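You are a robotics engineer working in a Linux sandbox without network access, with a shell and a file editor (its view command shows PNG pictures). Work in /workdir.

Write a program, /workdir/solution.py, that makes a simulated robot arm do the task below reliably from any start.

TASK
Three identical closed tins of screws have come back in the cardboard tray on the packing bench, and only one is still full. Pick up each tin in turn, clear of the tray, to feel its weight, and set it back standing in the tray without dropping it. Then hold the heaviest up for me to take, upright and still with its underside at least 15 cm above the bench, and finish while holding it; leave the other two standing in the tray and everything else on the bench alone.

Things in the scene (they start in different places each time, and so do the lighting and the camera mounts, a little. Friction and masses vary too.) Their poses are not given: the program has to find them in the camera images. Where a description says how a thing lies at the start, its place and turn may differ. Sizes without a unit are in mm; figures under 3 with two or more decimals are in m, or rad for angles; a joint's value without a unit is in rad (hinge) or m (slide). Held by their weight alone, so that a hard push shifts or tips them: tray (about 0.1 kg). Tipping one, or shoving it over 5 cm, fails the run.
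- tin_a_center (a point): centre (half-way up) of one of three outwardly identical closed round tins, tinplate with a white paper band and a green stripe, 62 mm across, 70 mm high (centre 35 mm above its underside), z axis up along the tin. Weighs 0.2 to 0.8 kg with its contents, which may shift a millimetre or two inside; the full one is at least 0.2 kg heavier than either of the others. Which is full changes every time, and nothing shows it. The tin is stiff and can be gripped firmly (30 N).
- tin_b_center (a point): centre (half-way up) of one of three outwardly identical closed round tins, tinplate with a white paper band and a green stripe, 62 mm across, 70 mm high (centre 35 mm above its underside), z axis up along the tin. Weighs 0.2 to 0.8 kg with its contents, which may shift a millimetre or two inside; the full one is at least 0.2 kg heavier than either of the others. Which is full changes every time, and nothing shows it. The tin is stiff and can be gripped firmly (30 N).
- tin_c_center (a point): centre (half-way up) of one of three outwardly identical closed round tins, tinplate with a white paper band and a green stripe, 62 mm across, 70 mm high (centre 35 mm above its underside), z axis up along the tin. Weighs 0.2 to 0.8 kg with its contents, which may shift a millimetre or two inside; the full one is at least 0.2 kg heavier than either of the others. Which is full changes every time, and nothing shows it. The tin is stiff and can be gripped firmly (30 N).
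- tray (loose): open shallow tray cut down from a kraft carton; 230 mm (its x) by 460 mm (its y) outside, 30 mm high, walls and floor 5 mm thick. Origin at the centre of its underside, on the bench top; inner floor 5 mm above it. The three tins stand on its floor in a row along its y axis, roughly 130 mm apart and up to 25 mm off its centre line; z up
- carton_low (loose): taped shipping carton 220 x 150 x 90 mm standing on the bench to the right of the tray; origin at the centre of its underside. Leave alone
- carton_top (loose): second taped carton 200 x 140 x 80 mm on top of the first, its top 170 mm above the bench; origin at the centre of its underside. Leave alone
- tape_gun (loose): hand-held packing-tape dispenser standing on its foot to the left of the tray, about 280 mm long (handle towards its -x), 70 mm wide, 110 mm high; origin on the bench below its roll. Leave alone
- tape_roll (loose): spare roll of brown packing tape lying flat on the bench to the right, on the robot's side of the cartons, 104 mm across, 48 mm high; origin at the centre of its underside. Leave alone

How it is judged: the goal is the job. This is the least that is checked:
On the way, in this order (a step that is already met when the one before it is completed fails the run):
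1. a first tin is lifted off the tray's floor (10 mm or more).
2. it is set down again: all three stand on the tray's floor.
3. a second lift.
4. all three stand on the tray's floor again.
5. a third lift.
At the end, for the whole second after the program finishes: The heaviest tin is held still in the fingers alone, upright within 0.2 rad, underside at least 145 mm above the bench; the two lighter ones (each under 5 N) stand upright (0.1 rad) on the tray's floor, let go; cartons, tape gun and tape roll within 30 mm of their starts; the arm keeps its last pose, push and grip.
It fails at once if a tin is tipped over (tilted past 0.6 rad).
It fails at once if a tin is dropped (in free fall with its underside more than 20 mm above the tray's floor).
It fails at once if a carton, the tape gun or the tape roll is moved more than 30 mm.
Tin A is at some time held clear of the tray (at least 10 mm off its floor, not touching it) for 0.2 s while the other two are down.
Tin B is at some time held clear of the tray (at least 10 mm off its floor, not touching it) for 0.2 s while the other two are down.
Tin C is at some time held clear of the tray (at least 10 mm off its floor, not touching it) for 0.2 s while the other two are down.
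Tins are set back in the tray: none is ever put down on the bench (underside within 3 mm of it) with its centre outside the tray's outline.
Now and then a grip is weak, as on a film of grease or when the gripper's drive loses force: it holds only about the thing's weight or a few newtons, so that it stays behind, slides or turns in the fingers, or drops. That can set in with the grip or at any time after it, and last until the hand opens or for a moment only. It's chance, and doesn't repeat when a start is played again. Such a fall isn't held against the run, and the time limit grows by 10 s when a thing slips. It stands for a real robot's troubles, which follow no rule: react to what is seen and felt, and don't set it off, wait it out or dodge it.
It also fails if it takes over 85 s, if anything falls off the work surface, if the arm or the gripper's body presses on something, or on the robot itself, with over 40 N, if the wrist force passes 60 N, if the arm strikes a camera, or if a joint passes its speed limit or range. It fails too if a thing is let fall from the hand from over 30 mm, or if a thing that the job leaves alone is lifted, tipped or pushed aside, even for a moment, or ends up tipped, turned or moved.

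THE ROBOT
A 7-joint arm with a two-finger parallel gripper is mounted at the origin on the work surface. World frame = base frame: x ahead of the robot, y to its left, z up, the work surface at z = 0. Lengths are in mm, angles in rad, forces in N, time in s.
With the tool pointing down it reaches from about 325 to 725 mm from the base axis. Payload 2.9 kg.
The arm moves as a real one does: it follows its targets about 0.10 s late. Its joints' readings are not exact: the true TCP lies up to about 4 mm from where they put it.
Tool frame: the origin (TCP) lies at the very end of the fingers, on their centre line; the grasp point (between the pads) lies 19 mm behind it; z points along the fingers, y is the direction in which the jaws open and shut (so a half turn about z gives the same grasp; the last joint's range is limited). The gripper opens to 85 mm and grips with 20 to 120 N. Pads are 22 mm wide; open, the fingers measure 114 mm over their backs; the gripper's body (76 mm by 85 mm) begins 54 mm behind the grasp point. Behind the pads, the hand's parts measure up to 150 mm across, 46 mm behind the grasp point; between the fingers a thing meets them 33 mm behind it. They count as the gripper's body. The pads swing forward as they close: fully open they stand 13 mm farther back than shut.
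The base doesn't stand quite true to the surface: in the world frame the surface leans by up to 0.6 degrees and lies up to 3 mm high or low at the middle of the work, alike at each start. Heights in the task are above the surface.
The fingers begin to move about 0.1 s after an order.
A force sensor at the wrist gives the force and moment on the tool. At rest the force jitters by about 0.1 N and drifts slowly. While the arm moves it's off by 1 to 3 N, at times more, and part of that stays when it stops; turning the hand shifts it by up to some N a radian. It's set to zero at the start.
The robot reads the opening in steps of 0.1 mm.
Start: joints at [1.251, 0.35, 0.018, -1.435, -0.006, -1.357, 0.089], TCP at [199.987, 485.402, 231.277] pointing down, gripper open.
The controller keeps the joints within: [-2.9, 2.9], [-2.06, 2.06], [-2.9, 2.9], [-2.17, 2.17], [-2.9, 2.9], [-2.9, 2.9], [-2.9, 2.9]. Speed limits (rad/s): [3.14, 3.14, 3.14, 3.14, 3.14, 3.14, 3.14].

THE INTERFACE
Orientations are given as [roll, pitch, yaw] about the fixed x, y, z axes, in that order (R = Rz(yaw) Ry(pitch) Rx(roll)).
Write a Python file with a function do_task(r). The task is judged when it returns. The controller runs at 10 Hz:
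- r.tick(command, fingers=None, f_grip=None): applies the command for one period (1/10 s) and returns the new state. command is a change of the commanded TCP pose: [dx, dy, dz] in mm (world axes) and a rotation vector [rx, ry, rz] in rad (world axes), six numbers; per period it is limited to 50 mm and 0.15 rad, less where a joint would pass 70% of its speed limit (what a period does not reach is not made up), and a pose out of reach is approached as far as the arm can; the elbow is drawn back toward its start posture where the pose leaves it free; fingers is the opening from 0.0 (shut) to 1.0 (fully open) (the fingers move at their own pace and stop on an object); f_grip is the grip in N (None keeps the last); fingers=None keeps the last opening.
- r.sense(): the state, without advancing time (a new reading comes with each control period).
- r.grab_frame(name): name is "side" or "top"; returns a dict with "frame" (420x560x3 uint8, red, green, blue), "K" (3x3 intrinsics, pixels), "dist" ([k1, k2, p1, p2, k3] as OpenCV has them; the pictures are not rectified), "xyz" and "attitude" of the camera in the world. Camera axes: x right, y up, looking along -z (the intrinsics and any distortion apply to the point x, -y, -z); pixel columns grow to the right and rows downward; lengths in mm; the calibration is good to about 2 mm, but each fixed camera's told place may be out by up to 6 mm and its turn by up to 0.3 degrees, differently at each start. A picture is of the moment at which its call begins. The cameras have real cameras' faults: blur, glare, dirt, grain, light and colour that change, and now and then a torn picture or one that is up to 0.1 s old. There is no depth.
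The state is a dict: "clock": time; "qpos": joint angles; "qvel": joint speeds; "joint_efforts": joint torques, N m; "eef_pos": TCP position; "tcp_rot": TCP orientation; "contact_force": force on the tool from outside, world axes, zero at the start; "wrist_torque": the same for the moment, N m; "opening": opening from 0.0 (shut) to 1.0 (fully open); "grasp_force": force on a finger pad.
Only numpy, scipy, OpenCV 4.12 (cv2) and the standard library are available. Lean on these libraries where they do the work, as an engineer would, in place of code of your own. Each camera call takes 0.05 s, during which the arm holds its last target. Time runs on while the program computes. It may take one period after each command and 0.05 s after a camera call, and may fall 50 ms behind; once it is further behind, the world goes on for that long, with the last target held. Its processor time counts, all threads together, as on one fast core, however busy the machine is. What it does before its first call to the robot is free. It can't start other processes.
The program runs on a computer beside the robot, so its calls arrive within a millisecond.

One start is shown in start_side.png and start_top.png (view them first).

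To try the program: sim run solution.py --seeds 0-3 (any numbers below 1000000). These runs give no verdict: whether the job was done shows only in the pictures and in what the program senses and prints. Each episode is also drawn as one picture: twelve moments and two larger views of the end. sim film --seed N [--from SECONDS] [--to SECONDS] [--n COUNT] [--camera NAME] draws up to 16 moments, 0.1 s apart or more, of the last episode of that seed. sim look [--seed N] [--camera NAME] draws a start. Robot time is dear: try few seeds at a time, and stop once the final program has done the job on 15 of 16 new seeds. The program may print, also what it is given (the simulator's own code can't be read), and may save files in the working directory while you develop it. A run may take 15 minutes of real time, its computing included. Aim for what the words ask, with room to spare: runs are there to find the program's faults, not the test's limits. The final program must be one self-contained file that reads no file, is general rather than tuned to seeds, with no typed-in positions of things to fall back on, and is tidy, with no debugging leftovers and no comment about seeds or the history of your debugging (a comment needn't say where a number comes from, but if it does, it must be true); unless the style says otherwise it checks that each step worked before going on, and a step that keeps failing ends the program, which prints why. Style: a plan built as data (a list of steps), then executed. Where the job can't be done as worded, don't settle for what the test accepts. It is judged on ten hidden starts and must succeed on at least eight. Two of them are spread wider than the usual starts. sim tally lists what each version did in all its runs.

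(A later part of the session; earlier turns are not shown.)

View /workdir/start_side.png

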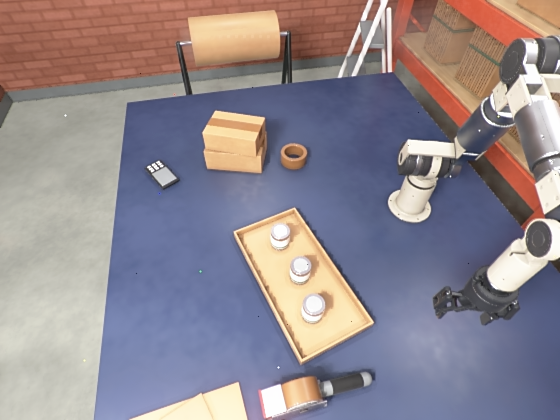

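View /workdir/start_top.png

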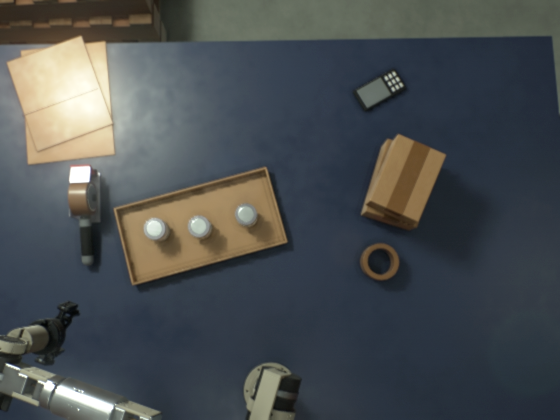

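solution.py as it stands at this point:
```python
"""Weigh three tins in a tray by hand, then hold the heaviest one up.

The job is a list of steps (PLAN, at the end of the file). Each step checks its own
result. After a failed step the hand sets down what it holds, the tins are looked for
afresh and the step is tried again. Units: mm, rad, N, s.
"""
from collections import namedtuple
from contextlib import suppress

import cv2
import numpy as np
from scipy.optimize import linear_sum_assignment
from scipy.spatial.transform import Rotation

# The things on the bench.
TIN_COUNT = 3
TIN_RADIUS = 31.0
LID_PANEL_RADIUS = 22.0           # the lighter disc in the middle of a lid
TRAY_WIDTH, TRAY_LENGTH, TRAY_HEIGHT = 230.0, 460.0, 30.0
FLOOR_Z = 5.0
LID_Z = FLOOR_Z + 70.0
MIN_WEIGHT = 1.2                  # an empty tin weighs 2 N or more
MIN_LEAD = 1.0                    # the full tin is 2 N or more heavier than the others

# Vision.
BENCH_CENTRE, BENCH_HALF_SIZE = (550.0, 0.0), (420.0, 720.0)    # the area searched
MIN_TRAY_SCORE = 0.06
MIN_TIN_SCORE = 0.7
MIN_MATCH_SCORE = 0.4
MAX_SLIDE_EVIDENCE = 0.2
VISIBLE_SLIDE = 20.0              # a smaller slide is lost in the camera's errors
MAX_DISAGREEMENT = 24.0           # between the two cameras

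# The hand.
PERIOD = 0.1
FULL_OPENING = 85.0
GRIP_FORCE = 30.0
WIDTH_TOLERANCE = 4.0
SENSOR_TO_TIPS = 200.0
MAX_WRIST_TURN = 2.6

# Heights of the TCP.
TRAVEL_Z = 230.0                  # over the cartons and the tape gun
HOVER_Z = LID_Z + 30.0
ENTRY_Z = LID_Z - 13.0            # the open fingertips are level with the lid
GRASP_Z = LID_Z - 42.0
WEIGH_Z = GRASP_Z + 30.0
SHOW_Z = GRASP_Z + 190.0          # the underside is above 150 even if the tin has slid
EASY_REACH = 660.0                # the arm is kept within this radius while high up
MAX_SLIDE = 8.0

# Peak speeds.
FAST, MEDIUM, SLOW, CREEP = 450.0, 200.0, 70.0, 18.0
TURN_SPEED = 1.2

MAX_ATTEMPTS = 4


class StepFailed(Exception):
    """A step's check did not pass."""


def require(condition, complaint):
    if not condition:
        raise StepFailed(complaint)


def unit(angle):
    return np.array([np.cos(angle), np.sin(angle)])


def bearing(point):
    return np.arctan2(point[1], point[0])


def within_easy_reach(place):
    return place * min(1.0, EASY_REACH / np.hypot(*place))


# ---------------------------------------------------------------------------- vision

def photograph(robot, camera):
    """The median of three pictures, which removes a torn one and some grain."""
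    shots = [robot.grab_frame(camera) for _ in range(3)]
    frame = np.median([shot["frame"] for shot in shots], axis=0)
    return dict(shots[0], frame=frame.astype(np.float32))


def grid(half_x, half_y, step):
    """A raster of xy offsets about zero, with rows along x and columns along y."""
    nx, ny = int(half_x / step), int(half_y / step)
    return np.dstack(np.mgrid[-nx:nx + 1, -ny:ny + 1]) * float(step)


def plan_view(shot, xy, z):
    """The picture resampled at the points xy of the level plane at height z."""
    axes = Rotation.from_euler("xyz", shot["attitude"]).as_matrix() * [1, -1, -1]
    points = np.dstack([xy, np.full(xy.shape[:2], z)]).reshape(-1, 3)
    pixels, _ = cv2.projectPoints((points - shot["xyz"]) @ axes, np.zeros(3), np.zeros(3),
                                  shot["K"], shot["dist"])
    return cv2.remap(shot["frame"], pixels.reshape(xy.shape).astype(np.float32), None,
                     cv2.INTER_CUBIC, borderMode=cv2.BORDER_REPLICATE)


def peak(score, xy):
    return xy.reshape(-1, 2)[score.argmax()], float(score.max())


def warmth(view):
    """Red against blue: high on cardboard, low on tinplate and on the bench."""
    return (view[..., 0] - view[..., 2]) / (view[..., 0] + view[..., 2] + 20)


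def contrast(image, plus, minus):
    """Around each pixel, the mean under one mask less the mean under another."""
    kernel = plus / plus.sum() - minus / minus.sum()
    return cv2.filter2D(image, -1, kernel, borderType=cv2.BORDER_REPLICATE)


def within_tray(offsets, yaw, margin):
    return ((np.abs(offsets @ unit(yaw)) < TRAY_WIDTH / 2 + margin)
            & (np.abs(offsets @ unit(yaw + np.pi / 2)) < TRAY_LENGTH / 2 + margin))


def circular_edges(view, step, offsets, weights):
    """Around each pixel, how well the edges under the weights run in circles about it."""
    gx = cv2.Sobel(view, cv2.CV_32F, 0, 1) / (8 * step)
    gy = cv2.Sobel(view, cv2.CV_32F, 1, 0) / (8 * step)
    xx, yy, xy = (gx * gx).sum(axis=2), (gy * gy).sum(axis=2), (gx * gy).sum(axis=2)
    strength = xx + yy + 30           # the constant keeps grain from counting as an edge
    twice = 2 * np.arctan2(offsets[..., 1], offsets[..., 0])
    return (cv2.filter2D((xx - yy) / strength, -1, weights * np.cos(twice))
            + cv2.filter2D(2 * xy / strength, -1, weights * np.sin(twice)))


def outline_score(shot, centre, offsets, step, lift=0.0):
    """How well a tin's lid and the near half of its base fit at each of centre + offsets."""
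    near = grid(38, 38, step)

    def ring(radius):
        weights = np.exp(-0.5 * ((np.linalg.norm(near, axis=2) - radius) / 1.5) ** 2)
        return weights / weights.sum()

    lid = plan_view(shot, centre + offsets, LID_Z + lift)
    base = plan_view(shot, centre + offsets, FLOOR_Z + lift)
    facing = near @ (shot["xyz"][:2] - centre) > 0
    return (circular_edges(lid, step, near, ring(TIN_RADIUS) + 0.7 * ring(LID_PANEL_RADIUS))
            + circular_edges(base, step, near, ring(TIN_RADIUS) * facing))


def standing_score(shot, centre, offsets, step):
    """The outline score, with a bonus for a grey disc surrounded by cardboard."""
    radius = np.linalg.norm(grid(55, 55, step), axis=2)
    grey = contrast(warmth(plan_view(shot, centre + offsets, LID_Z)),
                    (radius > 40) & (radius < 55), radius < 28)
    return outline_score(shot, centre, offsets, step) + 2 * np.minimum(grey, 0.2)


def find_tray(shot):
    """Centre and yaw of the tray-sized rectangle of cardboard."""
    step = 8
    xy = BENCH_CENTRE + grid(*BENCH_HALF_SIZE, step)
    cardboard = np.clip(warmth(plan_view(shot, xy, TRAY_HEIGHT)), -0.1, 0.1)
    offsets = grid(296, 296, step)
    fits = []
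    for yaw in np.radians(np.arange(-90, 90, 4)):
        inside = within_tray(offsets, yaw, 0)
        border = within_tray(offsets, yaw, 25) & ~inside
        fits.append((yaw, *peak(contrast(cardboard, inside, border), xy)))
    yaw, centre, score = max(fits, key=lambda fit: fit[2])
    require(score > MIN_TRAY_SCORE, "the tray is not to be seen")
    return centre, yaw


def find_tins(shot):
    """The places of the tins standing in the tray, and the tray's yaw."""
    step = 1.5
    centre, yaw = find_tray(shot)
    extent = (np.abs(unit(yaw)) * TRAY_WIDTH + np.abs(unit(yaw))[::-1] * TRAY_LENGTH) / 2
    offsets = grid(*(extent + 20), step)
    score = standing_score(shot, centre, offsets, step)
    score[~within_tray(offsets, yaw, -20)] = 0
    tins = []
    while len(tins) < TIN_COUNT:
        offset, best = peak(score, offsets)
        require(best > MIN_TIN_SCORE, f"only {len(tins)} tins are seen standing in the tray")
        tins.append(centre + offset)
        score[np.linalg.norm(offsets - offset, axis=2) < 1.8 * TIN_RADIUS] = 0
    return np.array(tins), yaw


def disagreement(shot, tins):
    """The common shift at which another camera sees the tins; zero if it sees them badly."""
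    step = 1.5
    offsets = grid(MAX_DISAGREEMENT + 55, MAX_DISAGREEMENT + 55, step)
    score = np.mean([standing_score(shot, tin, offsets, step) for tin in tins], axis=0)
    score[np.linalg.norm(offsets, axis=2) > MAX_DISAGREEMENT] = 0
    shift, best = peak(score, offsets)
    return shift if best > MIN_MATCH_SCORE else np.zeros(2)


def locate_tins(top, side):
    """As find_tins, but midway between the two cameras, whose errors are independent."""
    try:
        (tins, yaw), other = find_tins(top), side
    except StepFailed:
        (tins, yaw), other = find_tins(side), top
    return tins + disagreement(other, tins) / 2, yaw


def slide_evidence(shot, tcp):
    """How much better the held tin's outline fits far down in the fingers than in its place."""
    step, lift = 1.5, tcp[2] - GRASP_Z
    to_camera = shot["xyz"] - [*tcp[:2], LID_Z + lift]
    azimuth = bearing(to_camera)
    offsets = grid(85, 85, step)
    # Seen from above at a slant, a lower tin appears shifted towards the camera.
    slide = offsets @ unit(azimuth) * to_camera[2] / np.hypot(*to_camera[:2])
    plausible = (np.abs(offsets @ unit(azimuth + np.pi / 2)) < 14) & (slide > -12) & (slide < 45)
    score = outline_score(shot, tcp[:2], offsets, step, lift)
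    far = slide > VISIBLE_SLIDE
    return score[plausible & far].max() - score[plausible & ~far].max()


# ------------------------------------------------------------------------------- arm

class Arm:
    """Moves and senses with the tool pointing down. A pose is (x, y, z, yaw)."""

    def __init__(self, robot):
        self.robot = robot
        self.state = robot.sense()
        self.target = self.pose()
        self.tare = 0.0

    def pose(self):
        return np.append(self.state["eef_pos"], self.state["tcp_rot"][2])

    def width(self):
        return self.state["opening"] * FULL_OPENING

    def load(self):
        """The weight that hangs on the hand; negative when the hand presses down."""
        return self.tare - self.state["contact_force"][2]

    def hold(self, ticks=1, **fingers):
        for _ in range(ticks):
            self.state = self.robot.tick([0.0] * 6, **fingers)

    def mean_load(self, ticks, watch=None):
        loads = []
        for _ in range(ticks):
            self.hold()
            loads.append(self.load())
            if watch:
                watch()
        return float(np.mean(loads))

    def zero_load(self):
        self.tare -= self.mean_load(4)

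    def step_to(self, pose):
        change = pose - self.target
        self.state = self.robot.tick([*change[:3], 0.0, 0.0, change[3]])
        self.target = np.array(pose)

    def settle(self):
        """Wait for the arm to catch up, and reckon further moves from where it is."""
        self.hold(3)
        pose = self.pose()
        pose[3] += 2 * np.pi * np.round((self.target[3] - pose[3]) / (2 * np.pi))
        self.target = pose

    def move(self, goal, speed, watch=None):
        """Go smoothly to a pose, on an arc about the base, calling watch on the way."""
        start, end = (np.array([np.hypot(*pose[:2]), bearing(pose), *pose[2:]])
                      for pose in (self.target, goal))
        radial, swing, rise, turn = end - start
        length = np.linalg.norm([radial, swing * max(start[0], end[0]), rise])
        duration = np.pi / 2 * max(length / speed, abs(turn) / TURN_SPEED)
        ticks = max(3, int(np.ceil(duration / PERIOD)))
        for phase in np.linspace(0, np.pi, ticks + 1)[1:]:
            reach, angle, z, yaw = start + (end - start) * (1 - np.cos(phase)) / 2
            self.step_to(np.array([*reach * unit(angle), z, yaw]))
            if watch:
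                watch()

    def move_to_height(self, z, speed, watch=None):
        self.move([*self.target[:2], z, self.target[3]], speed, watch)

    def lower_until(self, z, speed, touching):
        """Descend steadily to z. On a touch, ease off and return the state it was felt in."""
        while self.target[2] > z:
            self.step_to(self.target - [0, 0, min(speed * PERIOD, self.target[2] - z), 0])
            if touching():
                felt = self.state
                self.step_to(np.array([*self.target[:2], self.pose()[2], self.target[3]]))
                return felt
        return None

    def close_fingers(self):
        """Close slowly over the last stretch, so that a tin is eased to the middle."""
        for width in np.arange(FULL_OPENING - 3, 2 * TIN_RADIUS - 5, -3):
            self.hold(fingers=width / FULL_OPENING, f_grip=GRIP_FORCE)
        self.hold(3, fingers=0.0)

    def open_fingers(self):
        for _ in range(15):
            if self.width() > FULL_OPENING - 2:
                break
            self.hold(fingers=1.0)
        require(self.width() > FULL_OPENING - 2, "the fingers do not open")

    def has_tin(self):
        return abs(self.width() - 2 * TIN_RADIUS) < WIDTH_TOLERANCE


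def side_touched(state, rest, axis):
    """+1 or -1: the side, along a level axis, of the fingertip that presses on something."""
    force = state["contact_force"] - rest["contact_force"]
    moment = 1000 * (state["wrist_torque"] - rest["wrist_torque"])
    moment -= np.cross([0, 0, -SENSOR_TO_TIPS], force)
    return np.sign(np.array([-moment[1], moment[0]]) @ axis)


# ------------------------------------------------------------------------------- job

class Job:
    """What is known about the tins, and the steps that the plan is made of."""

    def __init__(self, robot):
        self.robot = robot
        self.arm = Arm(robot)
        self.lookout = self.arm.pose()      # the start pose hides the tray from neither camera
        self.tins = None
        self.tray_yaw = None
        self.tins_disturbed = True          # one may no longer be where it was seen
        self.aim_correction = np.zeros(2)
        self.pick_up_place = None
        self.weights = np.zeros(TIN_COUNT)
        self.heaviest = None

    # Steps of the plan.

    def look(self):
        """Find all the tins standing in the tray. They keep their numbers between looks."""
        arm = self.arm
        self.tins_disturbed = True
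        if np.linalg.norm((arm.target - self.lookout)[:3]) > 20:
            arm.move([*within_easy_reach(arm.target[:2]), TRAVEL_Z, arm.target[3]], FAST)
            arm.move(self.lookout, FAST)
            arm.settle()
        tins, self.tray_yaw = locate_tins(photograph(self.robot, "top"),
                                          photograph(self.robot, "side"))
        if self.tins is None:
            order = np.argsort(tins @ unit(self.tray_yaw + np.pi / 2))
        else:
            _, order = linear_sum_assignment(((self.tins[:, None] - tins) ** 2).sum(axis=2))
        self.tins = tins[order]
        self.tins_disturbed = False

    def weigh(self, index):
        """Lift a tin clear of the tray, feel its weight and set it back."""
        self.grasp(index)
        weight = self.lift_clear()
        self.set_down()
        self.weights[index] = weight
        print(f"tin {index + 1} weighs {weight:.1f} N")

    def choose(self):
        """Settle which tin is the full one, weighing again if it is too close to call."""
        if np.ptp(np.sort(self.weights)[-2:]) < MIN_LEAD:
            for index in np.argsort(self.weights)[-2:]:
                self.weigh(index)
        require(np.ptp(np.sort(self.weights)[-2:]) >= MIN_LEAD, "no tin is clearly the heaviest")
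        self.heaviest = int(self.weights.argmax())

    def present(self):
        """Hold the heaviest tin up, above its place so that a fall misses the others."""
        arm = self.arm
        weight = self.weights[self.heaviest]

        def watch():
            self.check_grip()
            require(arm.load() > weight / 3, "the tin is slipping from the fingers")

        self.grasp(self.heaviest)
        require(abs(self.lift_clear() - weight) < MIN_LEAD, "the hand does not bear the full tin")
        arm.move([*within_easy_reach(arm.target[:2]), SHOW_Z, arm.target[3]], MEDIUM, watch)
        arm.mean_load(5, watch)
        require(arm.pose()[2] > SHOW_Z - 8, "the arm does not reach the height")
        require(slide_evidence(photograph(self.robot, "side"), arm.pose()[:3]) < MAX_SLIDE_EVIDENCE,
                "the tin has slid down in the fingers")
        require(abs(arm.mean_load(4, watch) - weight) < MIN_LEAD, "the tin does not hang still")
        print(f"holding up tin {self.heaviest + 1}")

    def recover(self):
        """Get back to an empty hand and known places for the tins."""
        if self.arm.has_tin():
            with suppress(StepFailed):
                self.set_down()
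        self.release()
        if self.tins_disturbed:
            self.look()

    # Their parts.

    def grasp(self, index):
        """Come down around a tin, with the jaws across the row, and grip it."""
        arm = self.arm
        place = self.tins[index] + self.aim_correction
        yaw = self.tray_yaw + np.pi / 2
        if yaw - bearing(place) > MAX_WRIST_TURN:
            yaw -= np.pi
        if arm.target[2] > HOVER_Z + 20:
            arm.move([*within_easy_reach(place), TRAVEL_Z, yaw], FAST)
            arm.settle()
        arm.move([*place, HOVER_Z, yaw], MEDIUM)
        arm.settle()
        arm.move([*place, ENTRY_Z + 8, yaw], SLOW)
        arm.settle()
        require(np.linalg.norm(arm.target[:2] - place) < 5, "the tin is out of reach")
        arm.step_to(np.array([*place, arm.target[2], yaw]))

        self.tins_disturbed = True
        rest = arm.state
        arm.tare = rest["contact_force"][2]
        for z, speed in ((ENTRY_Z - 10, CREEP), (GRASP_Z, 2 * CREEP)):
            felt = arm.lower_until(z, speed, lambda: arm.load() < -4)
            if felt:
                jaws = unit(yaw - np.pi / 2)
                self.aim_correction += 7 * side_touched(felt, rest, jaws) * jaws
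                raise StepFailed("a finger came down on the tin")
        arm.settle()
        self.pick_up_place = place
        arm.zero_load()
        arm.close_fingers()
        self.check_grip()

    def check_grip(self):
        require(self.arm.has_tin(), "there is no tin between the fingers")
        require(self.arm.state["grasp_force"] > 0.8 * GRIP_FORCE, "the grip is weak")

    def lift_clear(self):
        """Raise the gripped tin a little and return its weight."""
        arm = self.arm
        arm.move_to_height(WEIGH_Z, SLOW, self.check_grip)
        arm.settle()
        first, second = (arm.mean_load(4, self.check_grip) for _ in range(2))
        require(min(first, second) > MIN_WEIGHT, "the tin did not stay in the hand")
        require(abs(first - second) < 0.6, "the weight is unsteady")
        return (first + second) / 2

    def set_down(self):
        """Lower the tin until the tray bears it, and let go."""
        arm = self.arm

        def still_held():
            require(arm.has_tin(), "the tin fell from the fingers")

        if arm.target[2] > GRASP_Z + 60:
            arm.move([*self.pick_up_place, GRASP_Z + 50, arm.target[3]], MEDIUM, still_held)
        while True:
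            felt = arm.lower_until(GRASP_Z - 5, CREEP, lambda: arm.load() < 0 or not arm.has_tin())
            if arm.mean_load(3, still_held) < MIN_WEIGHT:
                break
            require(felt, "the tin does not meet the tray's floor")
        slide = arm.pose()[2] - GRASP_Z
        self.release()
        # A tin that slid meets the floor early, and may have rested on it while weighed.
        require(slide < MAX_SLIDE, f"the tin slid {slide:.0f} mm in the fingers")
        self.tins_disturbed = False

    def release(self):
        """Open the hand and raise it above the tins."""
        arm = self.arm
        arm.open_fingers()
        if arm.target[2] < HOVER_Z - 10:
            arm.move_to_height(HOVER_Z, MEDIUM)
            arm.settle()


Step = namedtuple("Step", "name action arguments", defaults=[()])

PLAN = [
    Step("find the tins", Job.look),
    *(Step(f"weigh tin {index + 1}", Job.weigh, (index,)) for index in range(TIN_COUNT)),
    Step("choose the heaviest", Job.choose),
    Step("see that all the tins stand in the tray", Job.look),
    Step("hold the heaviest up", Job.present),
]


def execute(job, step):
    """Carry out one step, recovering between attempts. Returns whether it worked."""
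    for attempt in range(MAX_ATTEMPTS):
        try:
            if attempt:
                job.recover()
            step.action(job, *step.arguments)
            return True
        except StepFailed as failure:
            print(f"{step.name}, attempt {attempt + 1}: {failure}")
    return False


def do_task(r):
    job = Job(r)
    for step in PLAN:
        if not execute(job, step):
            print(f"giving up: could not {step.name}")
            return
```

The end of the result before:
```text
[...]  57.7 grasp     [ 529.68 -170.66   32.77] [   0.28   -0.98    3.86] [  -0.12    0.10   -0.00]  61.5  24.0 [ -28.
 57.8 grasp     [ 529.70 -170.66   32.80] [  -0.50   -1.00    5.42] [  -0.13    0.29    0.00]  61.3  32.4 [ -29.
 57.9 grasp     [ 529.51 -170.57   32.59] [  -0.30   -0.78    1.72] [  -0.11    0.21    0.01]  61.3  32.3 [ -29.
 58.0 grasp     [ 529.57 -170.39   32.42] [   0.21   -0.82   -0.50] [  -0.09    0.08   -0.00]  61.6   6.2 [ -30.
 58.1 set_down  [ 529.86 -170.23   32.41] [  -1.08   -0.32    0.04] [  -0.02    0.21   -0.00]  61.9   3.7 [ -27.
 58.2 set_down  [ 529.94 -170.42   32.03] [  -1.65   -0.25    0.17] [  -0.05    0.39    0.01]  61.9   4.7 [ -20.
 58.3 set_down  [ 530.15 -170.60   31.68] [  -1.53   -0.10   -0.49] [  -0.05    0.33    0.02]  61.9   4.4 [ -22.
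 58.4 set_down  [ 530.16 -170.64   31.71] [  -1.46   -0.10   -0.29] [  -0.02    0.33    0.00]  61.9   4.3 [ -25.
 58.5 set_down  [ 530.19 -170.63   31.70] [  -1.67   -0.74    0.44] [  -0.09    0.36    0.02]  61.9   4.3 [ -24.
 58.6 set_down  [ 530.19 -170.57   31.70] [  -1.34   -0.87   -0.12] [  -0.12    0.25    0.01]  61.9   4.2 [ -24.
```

```bash
cd /workdir; python3 - <<'E'
s=open('solution.py').read()
def rep(a,b):
    global s
    assert s.count(a)==1,a
    s=s.replace(a,b)
rep("        self.state = robot.sense()\n","        self.previous = self.state = robot.sense()\n")
rep('''    def hold(self, ticks=1, **fingers):
        for _ in range(ticks):
            self.state = self.robot.tick([0.0] * 6, **fingers)
''','''    def grip_force(self):
        """The larger of the last two readings, since the force dips as the pads seat."""
        return max(self.previous["grasp_force"], self.state["grasp_force"])

    def tick(self, command, **fingers):
        self.previous, self.state = self.state, self.robot.tick(command, **fingers)

    def hold(self, ticks=1, **fingers):
        for _ in range(ticks):
            self.tick([0.0] * 6, **fingers)
''')
rep("self.state = self.robot.tick([*change[:3], 0.0, 0.0, change[3]])","self.tick([*change[:3], 0.0, 0.0, change[3]])")
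rep('self.arm.state["grasp_force"] > 0.8 * GRIP_FORCE','self.arm.grip_force() > 0.75 * GRIP_FORCE')
rep("        self.pick_up_place = None\n","        self.tin_at_hand = None             # the tin that the hand has come to, if any\n")
rep('''        self.tins_disturbed = True
        if np.linalg.norm((arm.target - self.lookout)''','''        self.tins_disturbed = True
        self.withdraw()
        if np.linalg.norm((arm.target - self.lookout)''')
rep('''        self.release()
        if self.tins_disturbed:''','''        self.arm.open_fingers()
        if self.tins_disturbed:''')
old=s[s.index("    def grasp(self, index):"):s.index("    def check_grip(")]
rep(old,'''    def place_of(self, index):
        return self.tins[index] + self.aim_correction

    def withdraw(self):
        """Raise the open hand above the tins."""
        self.tin_at_hand = None
        if self.arm.target[2] < HOVER_Z - 10:
            self.arm.move_to_height(HOVER_Z, MEDIUM)
            self.arm.settle()

    def approach(self, index):
        """Bring the open fingertips just above a tin, with the jaws across the row."""
        arm = self.arm
        place = self.place_of(index)
        yaw = self.tray_yaw + np.pi / 2
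        if yaw - bearing(place) > MAX_WRIST_TURN:
            yaw -= np.pi
        self.withdraw()
        if arm.target[2] > HOVER_Z + 20:
            arm.move([*within_easy_reach(place), TRAVEL_Z, yaw], FAST)
            arm.settle()
        arm.move([*place, HOVER_Z, yaw], MEDIUM)
        arm.settle()
        arm.move([*place, ENTRY_Z + 8, yaw], SLOW)
        arm.settle()
        require(np.linalg.norm(arm.target[:2] - place) < 5, "the tin is out of reach")
        arm.step_to(np.array([*place, arm.target[2], yaw]))
        self.tin_at_hand = index

    def grasp(self, index):
        """Come down around a tin and grip it. A finger that lands on it corrects the aim."""
        arm = self.arm
        if self.tin_at_hand != index:
            self.approach(index)
        self.tins_disturbed = True
        rest = arm.state
        arm.tare = rest["contact_force"][2]
        for z, speed in ((ENTRY_Z - 10, CREEP), (GRASP_Z, 2 * CREEP)):
            felt = arm.lower_until(z, speed, lambda: arm.load() < -4)
            if felt:
                jaws = unit(arm.target[3] - np.pi / 2)
                self.aim_correction += 7 * side_touched(felt, rest, jaws) * jaws
                raise StepFailed("a finger came down on the tin")
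        arm.settle()
        arm.zero_load()
        arm.close_fingers()
        self.check_grip()

''')
rep('''            arm.move([*self.pick_up_place, GRASP_Z + 50, arm.target[3]], MEDIUM, still_held)''','''            place = self.place_of(self.tin_at_hand)
            arm.move([*place, GRASP_Z + 50, arm.target[3]], MEDIUM, still_held)''')
rep('''        self.release()
        # A tin''','''        arm.open_fingers()
        # A tin''')
old=s[s.index("\n    def release(self):"):s.index("\n\nStep = namedtuple")]
rep(old,"")
rep("MAX_ATTEMPTS = 4","MAX_ATTEMPTS = 5")
rep("""After a failed step the hand sets down what it holds, the tins are looked for
afresh and the step is tried again. Units: mm, rad, N, s.""","""After a failed step the hand sets down what it holds, the tins are looked for
afresh if one may have moved, and the step is tried again. Units: mm, rad, N, s.""")
open('solution.py','w').write(s)
E
python3 -m pyflakes solution.py 2>/dev/null; sim run solution.py --seeds 2000-2007
```

```text
seed 2000: ran (53.96 s, 0.71 s of it while the program computed)
  peaks (forces smoothed over 0.04 s; joint_speed as a share of its limit): {'wrist_N': 14.9, 'joint_speed': 0.45}
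  printed:
    tin 1 weighs 6.8 N
    tin 2 weighs 3.2 N
    tin 3 weighs 3.1 N
    holding up tin 1
seed 2001: ran (61.73 s, 0.88 s of it while the program computed)
  peaks (forces smoothed over 0.04 s; joint_speed as a share of its limit): {'wrist_N': 14.6, 'joint_speed': 0.44}
  printed:
    tin 1 weighs 3.3 N
    weigh tin 2, attempt 1: the grip is weak
    tin 2 weighs 7.3 N
    tin 3 weighs 3.6 N
    hold the heaviest up, attempt 1: the grip is weak
    holding up tin 2
seed 2002: ran (57.55 s, 0.9 s of it while the program computed)
  peaks (forces smoothed over 0.04 s; joint_speed as a share of its limit): {'wrist_N': 12.88, 'joint_speed': 0.51}
  printed:
    weigh tin 1, attempt 1: the grip is weak
    tin 1 weighs 3.5 N
    tin 2 weighs 7.1 N
    tin 3 weighs 2.7 N
    holding up tin 2
seed 2003: ran (56.44 s, 0.99 s of it while the program computed)
  peaks (forces smoothed over 0.04 s; joint_speed as a share of its limit): {'wrist_N': 10.38, 'joint_speed': 0.41}
  printed:
    tin 1 weighs 6.5 N
    tin 2 weighs 3.3 N
    tin 3 weighs 3.1 N
    holding up tin 1
seed 2004: ran (56.87 s, 0.92 s of it while the program computed)
  peaks (forces smoothed over 0.04 s; joint_speed as a share of its limit): {'wrist_N': 12.39, 'joint_speed': 0.38}
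  printed:
    tin 1 weighs 6.4 N
    tin 2 weighs 3.3 N
    tin 3 weighs 3.8 N
    holding up tin 1
seed 2005: ran (54.25 s, 1.1 s of it while the program computed)
  peaks (forces smoothed over 0.04 s; joint_speed as a share of its limit): {'wrist_N': 16.03, 'joint_speed': 0.5}
  printed:
    tin 1 weighs 2.7 N
    tin 2 weighs 7.0 N
    tin 3 weighs 2.5 N
    holding up tin 2
seed 2006: ran (55.49 s, 1.14 s of it while the program computed)
  peaks (forces smoothed over 0.04 s; joint_speed as a share of its limit): {'wrist_N': 11.26, 'joint_speed': 0.35}
  printed:
    tin 1 weighs 7.4 N
    tin 2 weighs 2.7 N
    tin 3 weighs 4.1 N
    holding up tin 1
seed 2007: ran (57.39 s, 0.74 s of it while the program computed)
  peaks (forces smoothed over 0.04 s; joint_speed as a share of its limit): {'wrist_N': 10.13, 'joint_speed': 0.32}
  printed:
    tin 1 weighs 6.5 N
    tin 2 weighs 2.8 N
    tin 3 weighs 2.7 N
    holding up tin 1
seed 2000 drawn, picture: /workdir/pics/film_37_2000.png
seed 2001 drawn, picture: /workdir/pics/film_37_2001.png
seed 2002 drawn, picture: /workdir/pics/film_37_2002.png
seed 2003 drawn, picture: /workdir/pics/film_37_2003.png
seed 2004 drawn, picture: /workdir/pics/film_37_2004.png
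seed 2005 drawn, picture: /workdir/pics/film_37_2005.png
seed 2006 drawn, picture: /workdir/pics/film_37_2006.png
seed 2007 drawn, picture: /workdir/pics/film_37_2007.png
8 run
```

```bash
cd /workdir; sim run solution.py --seeds 2008-2015; sim tally; python3 - <<'E'
import cv2,glob,numpy as np
im=[cv2.resize(cv2.imread(glob.glob(f'pics/film_*_{s}.png')[0])[675:,600:][60:450,130:490],None,fx=1.1,fy=1.1) for s in range(2000,2016)]
cv2.imwrite('m.png',np.vstack([np.hstack(im[i:i+4]) for i in range(0,16,4)]))
E
```

View /workdir/m.png

```text
seed 2008: ran (53.85 s, 0.8 s of it while the program computed)
  peaks (forces smoothed over 0.04 s; joint_speed as a share of its limit): {'wrist_N': 12.7, 'joint_speed': 0.3}
  printed:
    tin 1 weighs 2.9 N
    tin 2 weighs 2.3 N
    tin 3 weighs 7.2 N
    holding up tin 3
seed 2009: ran (57.29 s, 0.74 s of it while the program computed)
  peaks (forces smoothed over 0.04 s; joint_speed as a share of its limit): {'wrist_N': 10.82, 'joint_speed': 0.36}
  printed:
    tin 1 weighs 7.1 N
    tin 2 weighs 3.1 N
    tin 3 weighs 4.1 N
    hold the heaviest up, attempt 1: the grip is weak
    holding up tin 1
seed 2010: ran (54.81 s, 0.96 s of it while the program computed)
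  peaks (forces smoothed over 0.04 s; joint_speed as a share of its limit): {'wrist_N': 8.43, 'joint_speed': 0.33}
  printed:
    tin 1 weighs 3.7 N
    tin 2 weighs 7.8 N
    tin 3 weighs 3.6 N
    holding up tin 2
seed 2011: ran (56.86 s, 0.81 s of it while the program computed)
  peaks (forces smoothed over 0.04 s; joint_speed as a share of its limit): {'wrist_N': 11.65, 'joint_speed': 0.28}
  printed:
    tin 1 weighs 2.3 N
    tin 2 weighs 3.3 N
    tin 3 weighs 6.5 N
    holding up tin 3
seed 2012: ran (54.13 s, 0.97 s of it while the program computed)
  peaks (forces smoothed over 0.04 s; joint_speed as a share of its limit): {'wrist_N': 14.19, 'joint_speed': 0.38}
  printed:
    tin 1 weighs 2.3 N
    tin 2 weighs 2.7 N
    tin 3 weighs 6.9 N
    holding up tin 3
seed 2013: ran (58.13 s, 0.98 s of it while the program computed)
  peaks (forces smoothed over 0.04 s; joint_speed as a share of its limit): {'wrist_N': 11.41, 'joint_speed': 0.41}
  printed:
    tin 1 weighs 6.2 N
    tin 2 weighs 3.2 N
    tin 3 weighs 3.2 N
    holding up tin 1
seed 2014: ran (56.25 s, 1.0 s of it while the program computed)
  peaks (forces smoothed over 0.04 s; joint_speed as a share of its limit): {'wrist_N': 12.3, 'joint_speed': 0.33}
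  printed:
    tin 1 weighs 7.4 N
    tin 2 weighs 3.7 N
    tin 3 weighs 3.4 N
    holding up tin 1
seed 2015: ran (55.56 s, 1.21 s of it while the program computed)
  peaks (forces smoothed over 0.04 s; joint_speed as a share of its limit): {'wrist_N': 14.66, 'joint_speed': 0.43}
  printed:
    tin 1 weighs 2.4 N
    tin 2 weighs 3.0 N
    tin 3 weighs 7.1 N
    holding up tin 3
seed 2008 drawn, picture: /workdir/pics/film_45_2008.png
seed 2009 drawn, picture: /workdir/pics/film_45_2009.png
seed 2010 drawn, picture: /workdir/pics/film_45_2010.png
seed 2011 drawn, picture: /workdir/pics/film_45_2011.png
seed 2012 drawn, picture: /workdir/pics/film_45_2012.png
seed 2013 drawn, picture: /workdir/pics/film_45_2013.png
seed 2014 drawn, picture: /workdir/pics/film_45_2014.png
seed 2015 drawn, picture: /workdir/pics/film_45_2015.png
8 run
version 1, cap.py: 6 runs, on seeds 0-5; peak wrist force 0 N, highest fall 0 mm, largest shift of a thing to be left alone 0 mm
version 2, exp.py: 1 runs, on seeds 0; peak wrist force 12 N, highest fall 0 mm, largest shift of a thing to be left alone 2 mm
version 3, dev.py: 4 runs, on seeds 1-4; peak wrist force 14 N, highest fall 0 mm, largest shift of a thing to be left alone 192 mm
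version 4, reach.py: 1 runs, on seeds 3; peak wrist force 2 N, highest fall 0 mm, largest shift of a thing to be left alone 0 mm
version 5, dev.py: 6 runs, on seeds 5-10; peak wrist force 12 N, highest fall 0 mm, largest shift of a thing to be left alone 191 mm
version 6, inj.py: 1 runs, on seeds 11; peak wrist force 13 N, highest fall 0 mm, largest shift of a thing to be left alone 191 mm
version 7, inj.py: 1 runs, on seeds 12; peak wrist force 13 N, highest fall 0 mm, largest shift of a thing to be left alone 191 mm
version 8, solution.py: 8 runs, on seeds 1000-1007; peak wrist force 18 N, highest fall 0 mm, largest shift of a thing to be left alone 192 mm
version 9, dev.py: 1 runs, on seeds 1001; peak wrist force 11 N, highest fall 0 mm, largest shift of a thing to be left alone 191 mm
version 10, solution.py as it stands: 16 runs, on seeds 2000-2015; peak wrist force 16 N, highest fall 1 mm, largest shift of a thing to be left alone 192 mm
```

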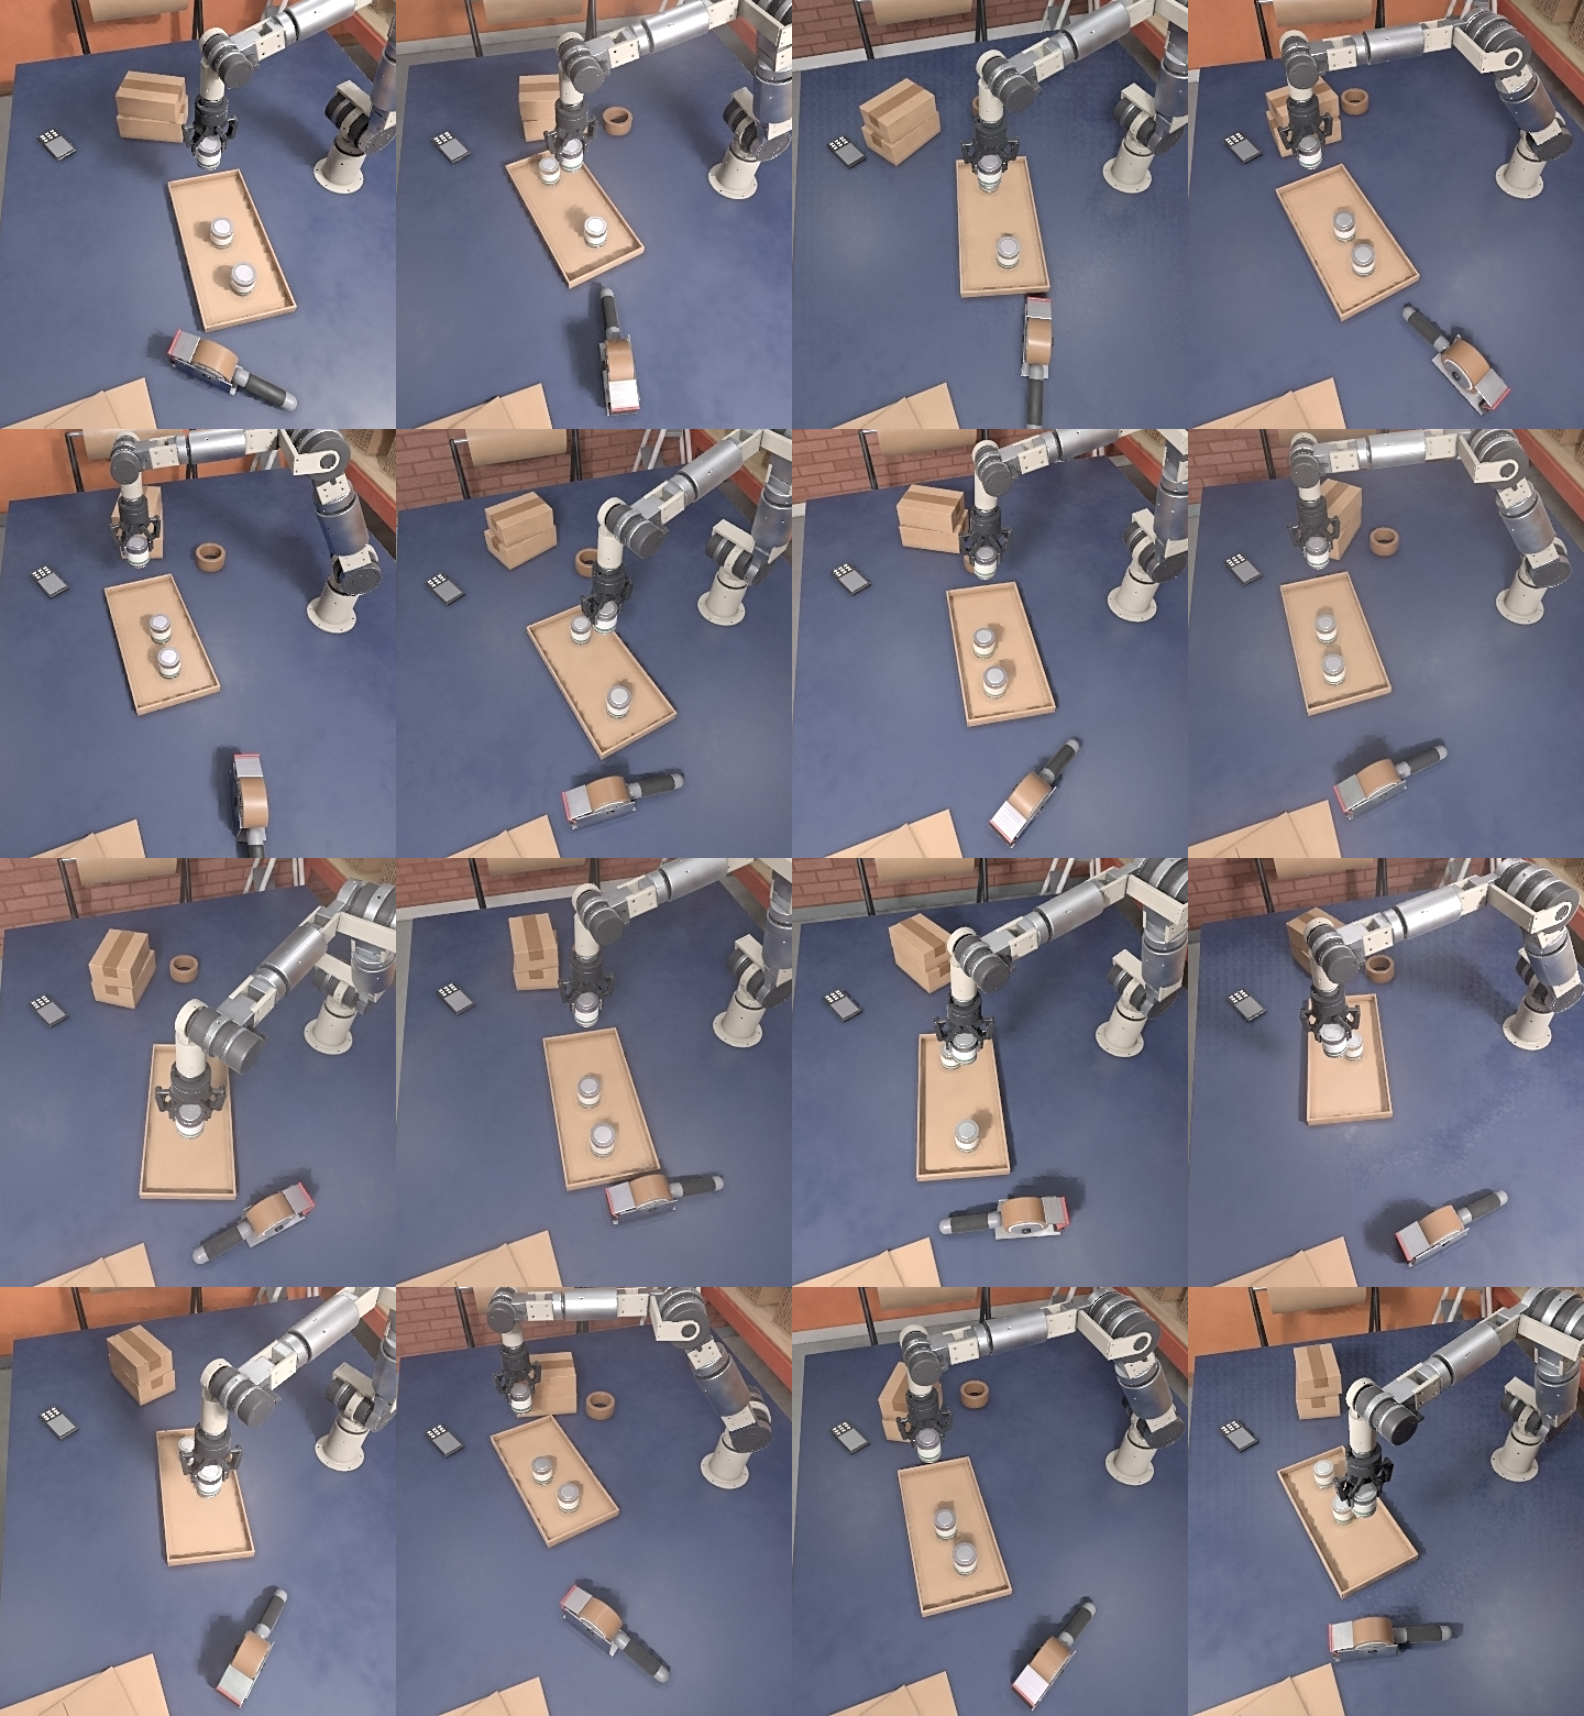

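```bash
cd /workdir; for s in $(seq 2000 2015); do sim film --seed $s --n 2 --camera top; done > films.txt; head -2 films.txt; python3 - <<'E'
import cv2,numpy as np
out=[]
for l in open('films.txt'):
    im=cv2.imread(l.split()[-1]);h,w=im.shape[:2]
    if not out: print(im.shape)
    a,b=im[:,:w//2],im[:,w//2:]
    ga,gb=[cv2.cvtColor(x,cv2.COLOR_BGR2GRAY) for x in(a,b)]
    out.append(cv2.resize(np.dstack([ga,ga,gb]),(440,330)))
cv2.imwrite('m.png',np.vstack([np.hstack(out[i:i+4]) for i in range(0,16,4)]))
E
```

View /workdir/m.png

```text
picture: /workdir/pics/part_1_2000.png
picture: /workdir/pics/part_2_2001.png
(450, 1200, 3)
```

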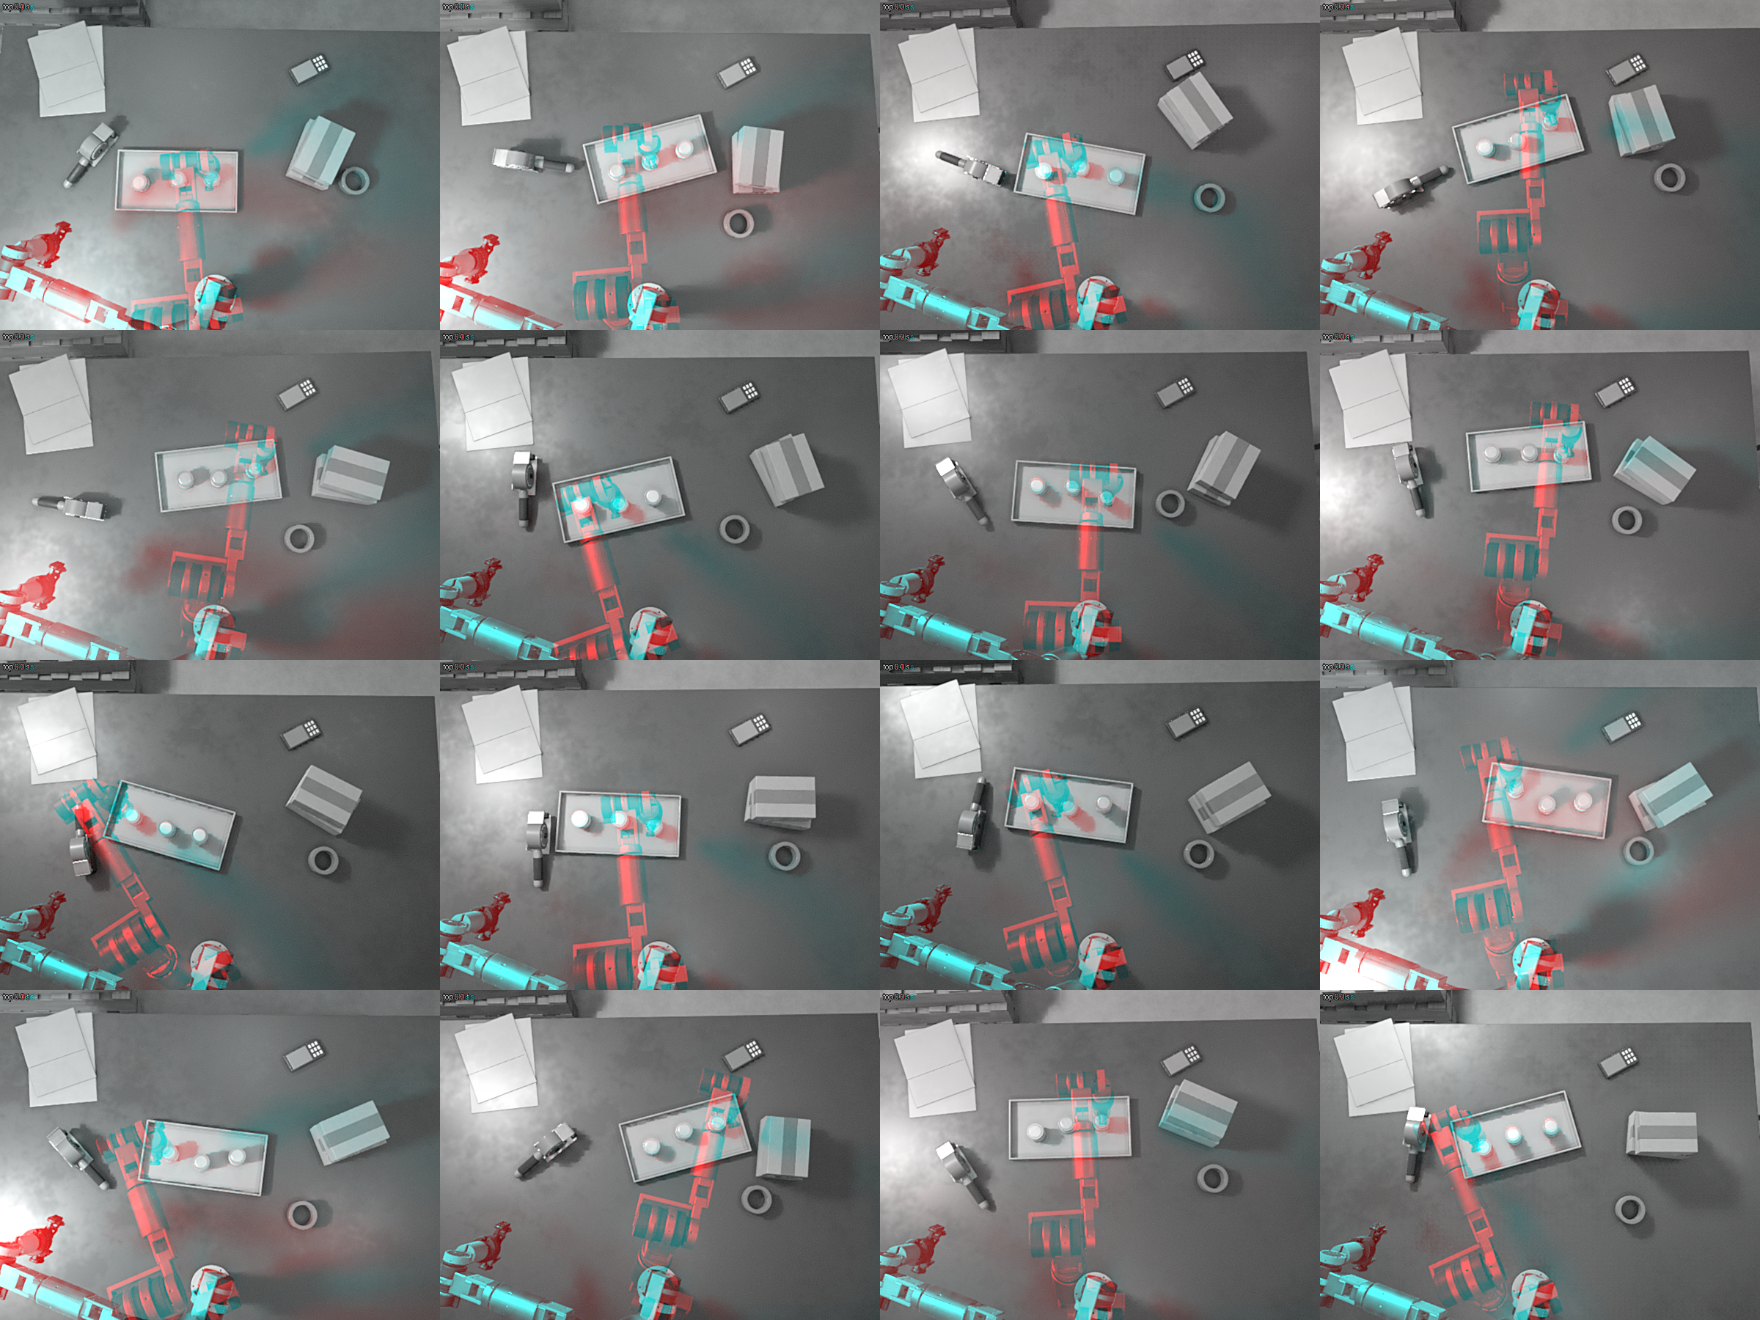

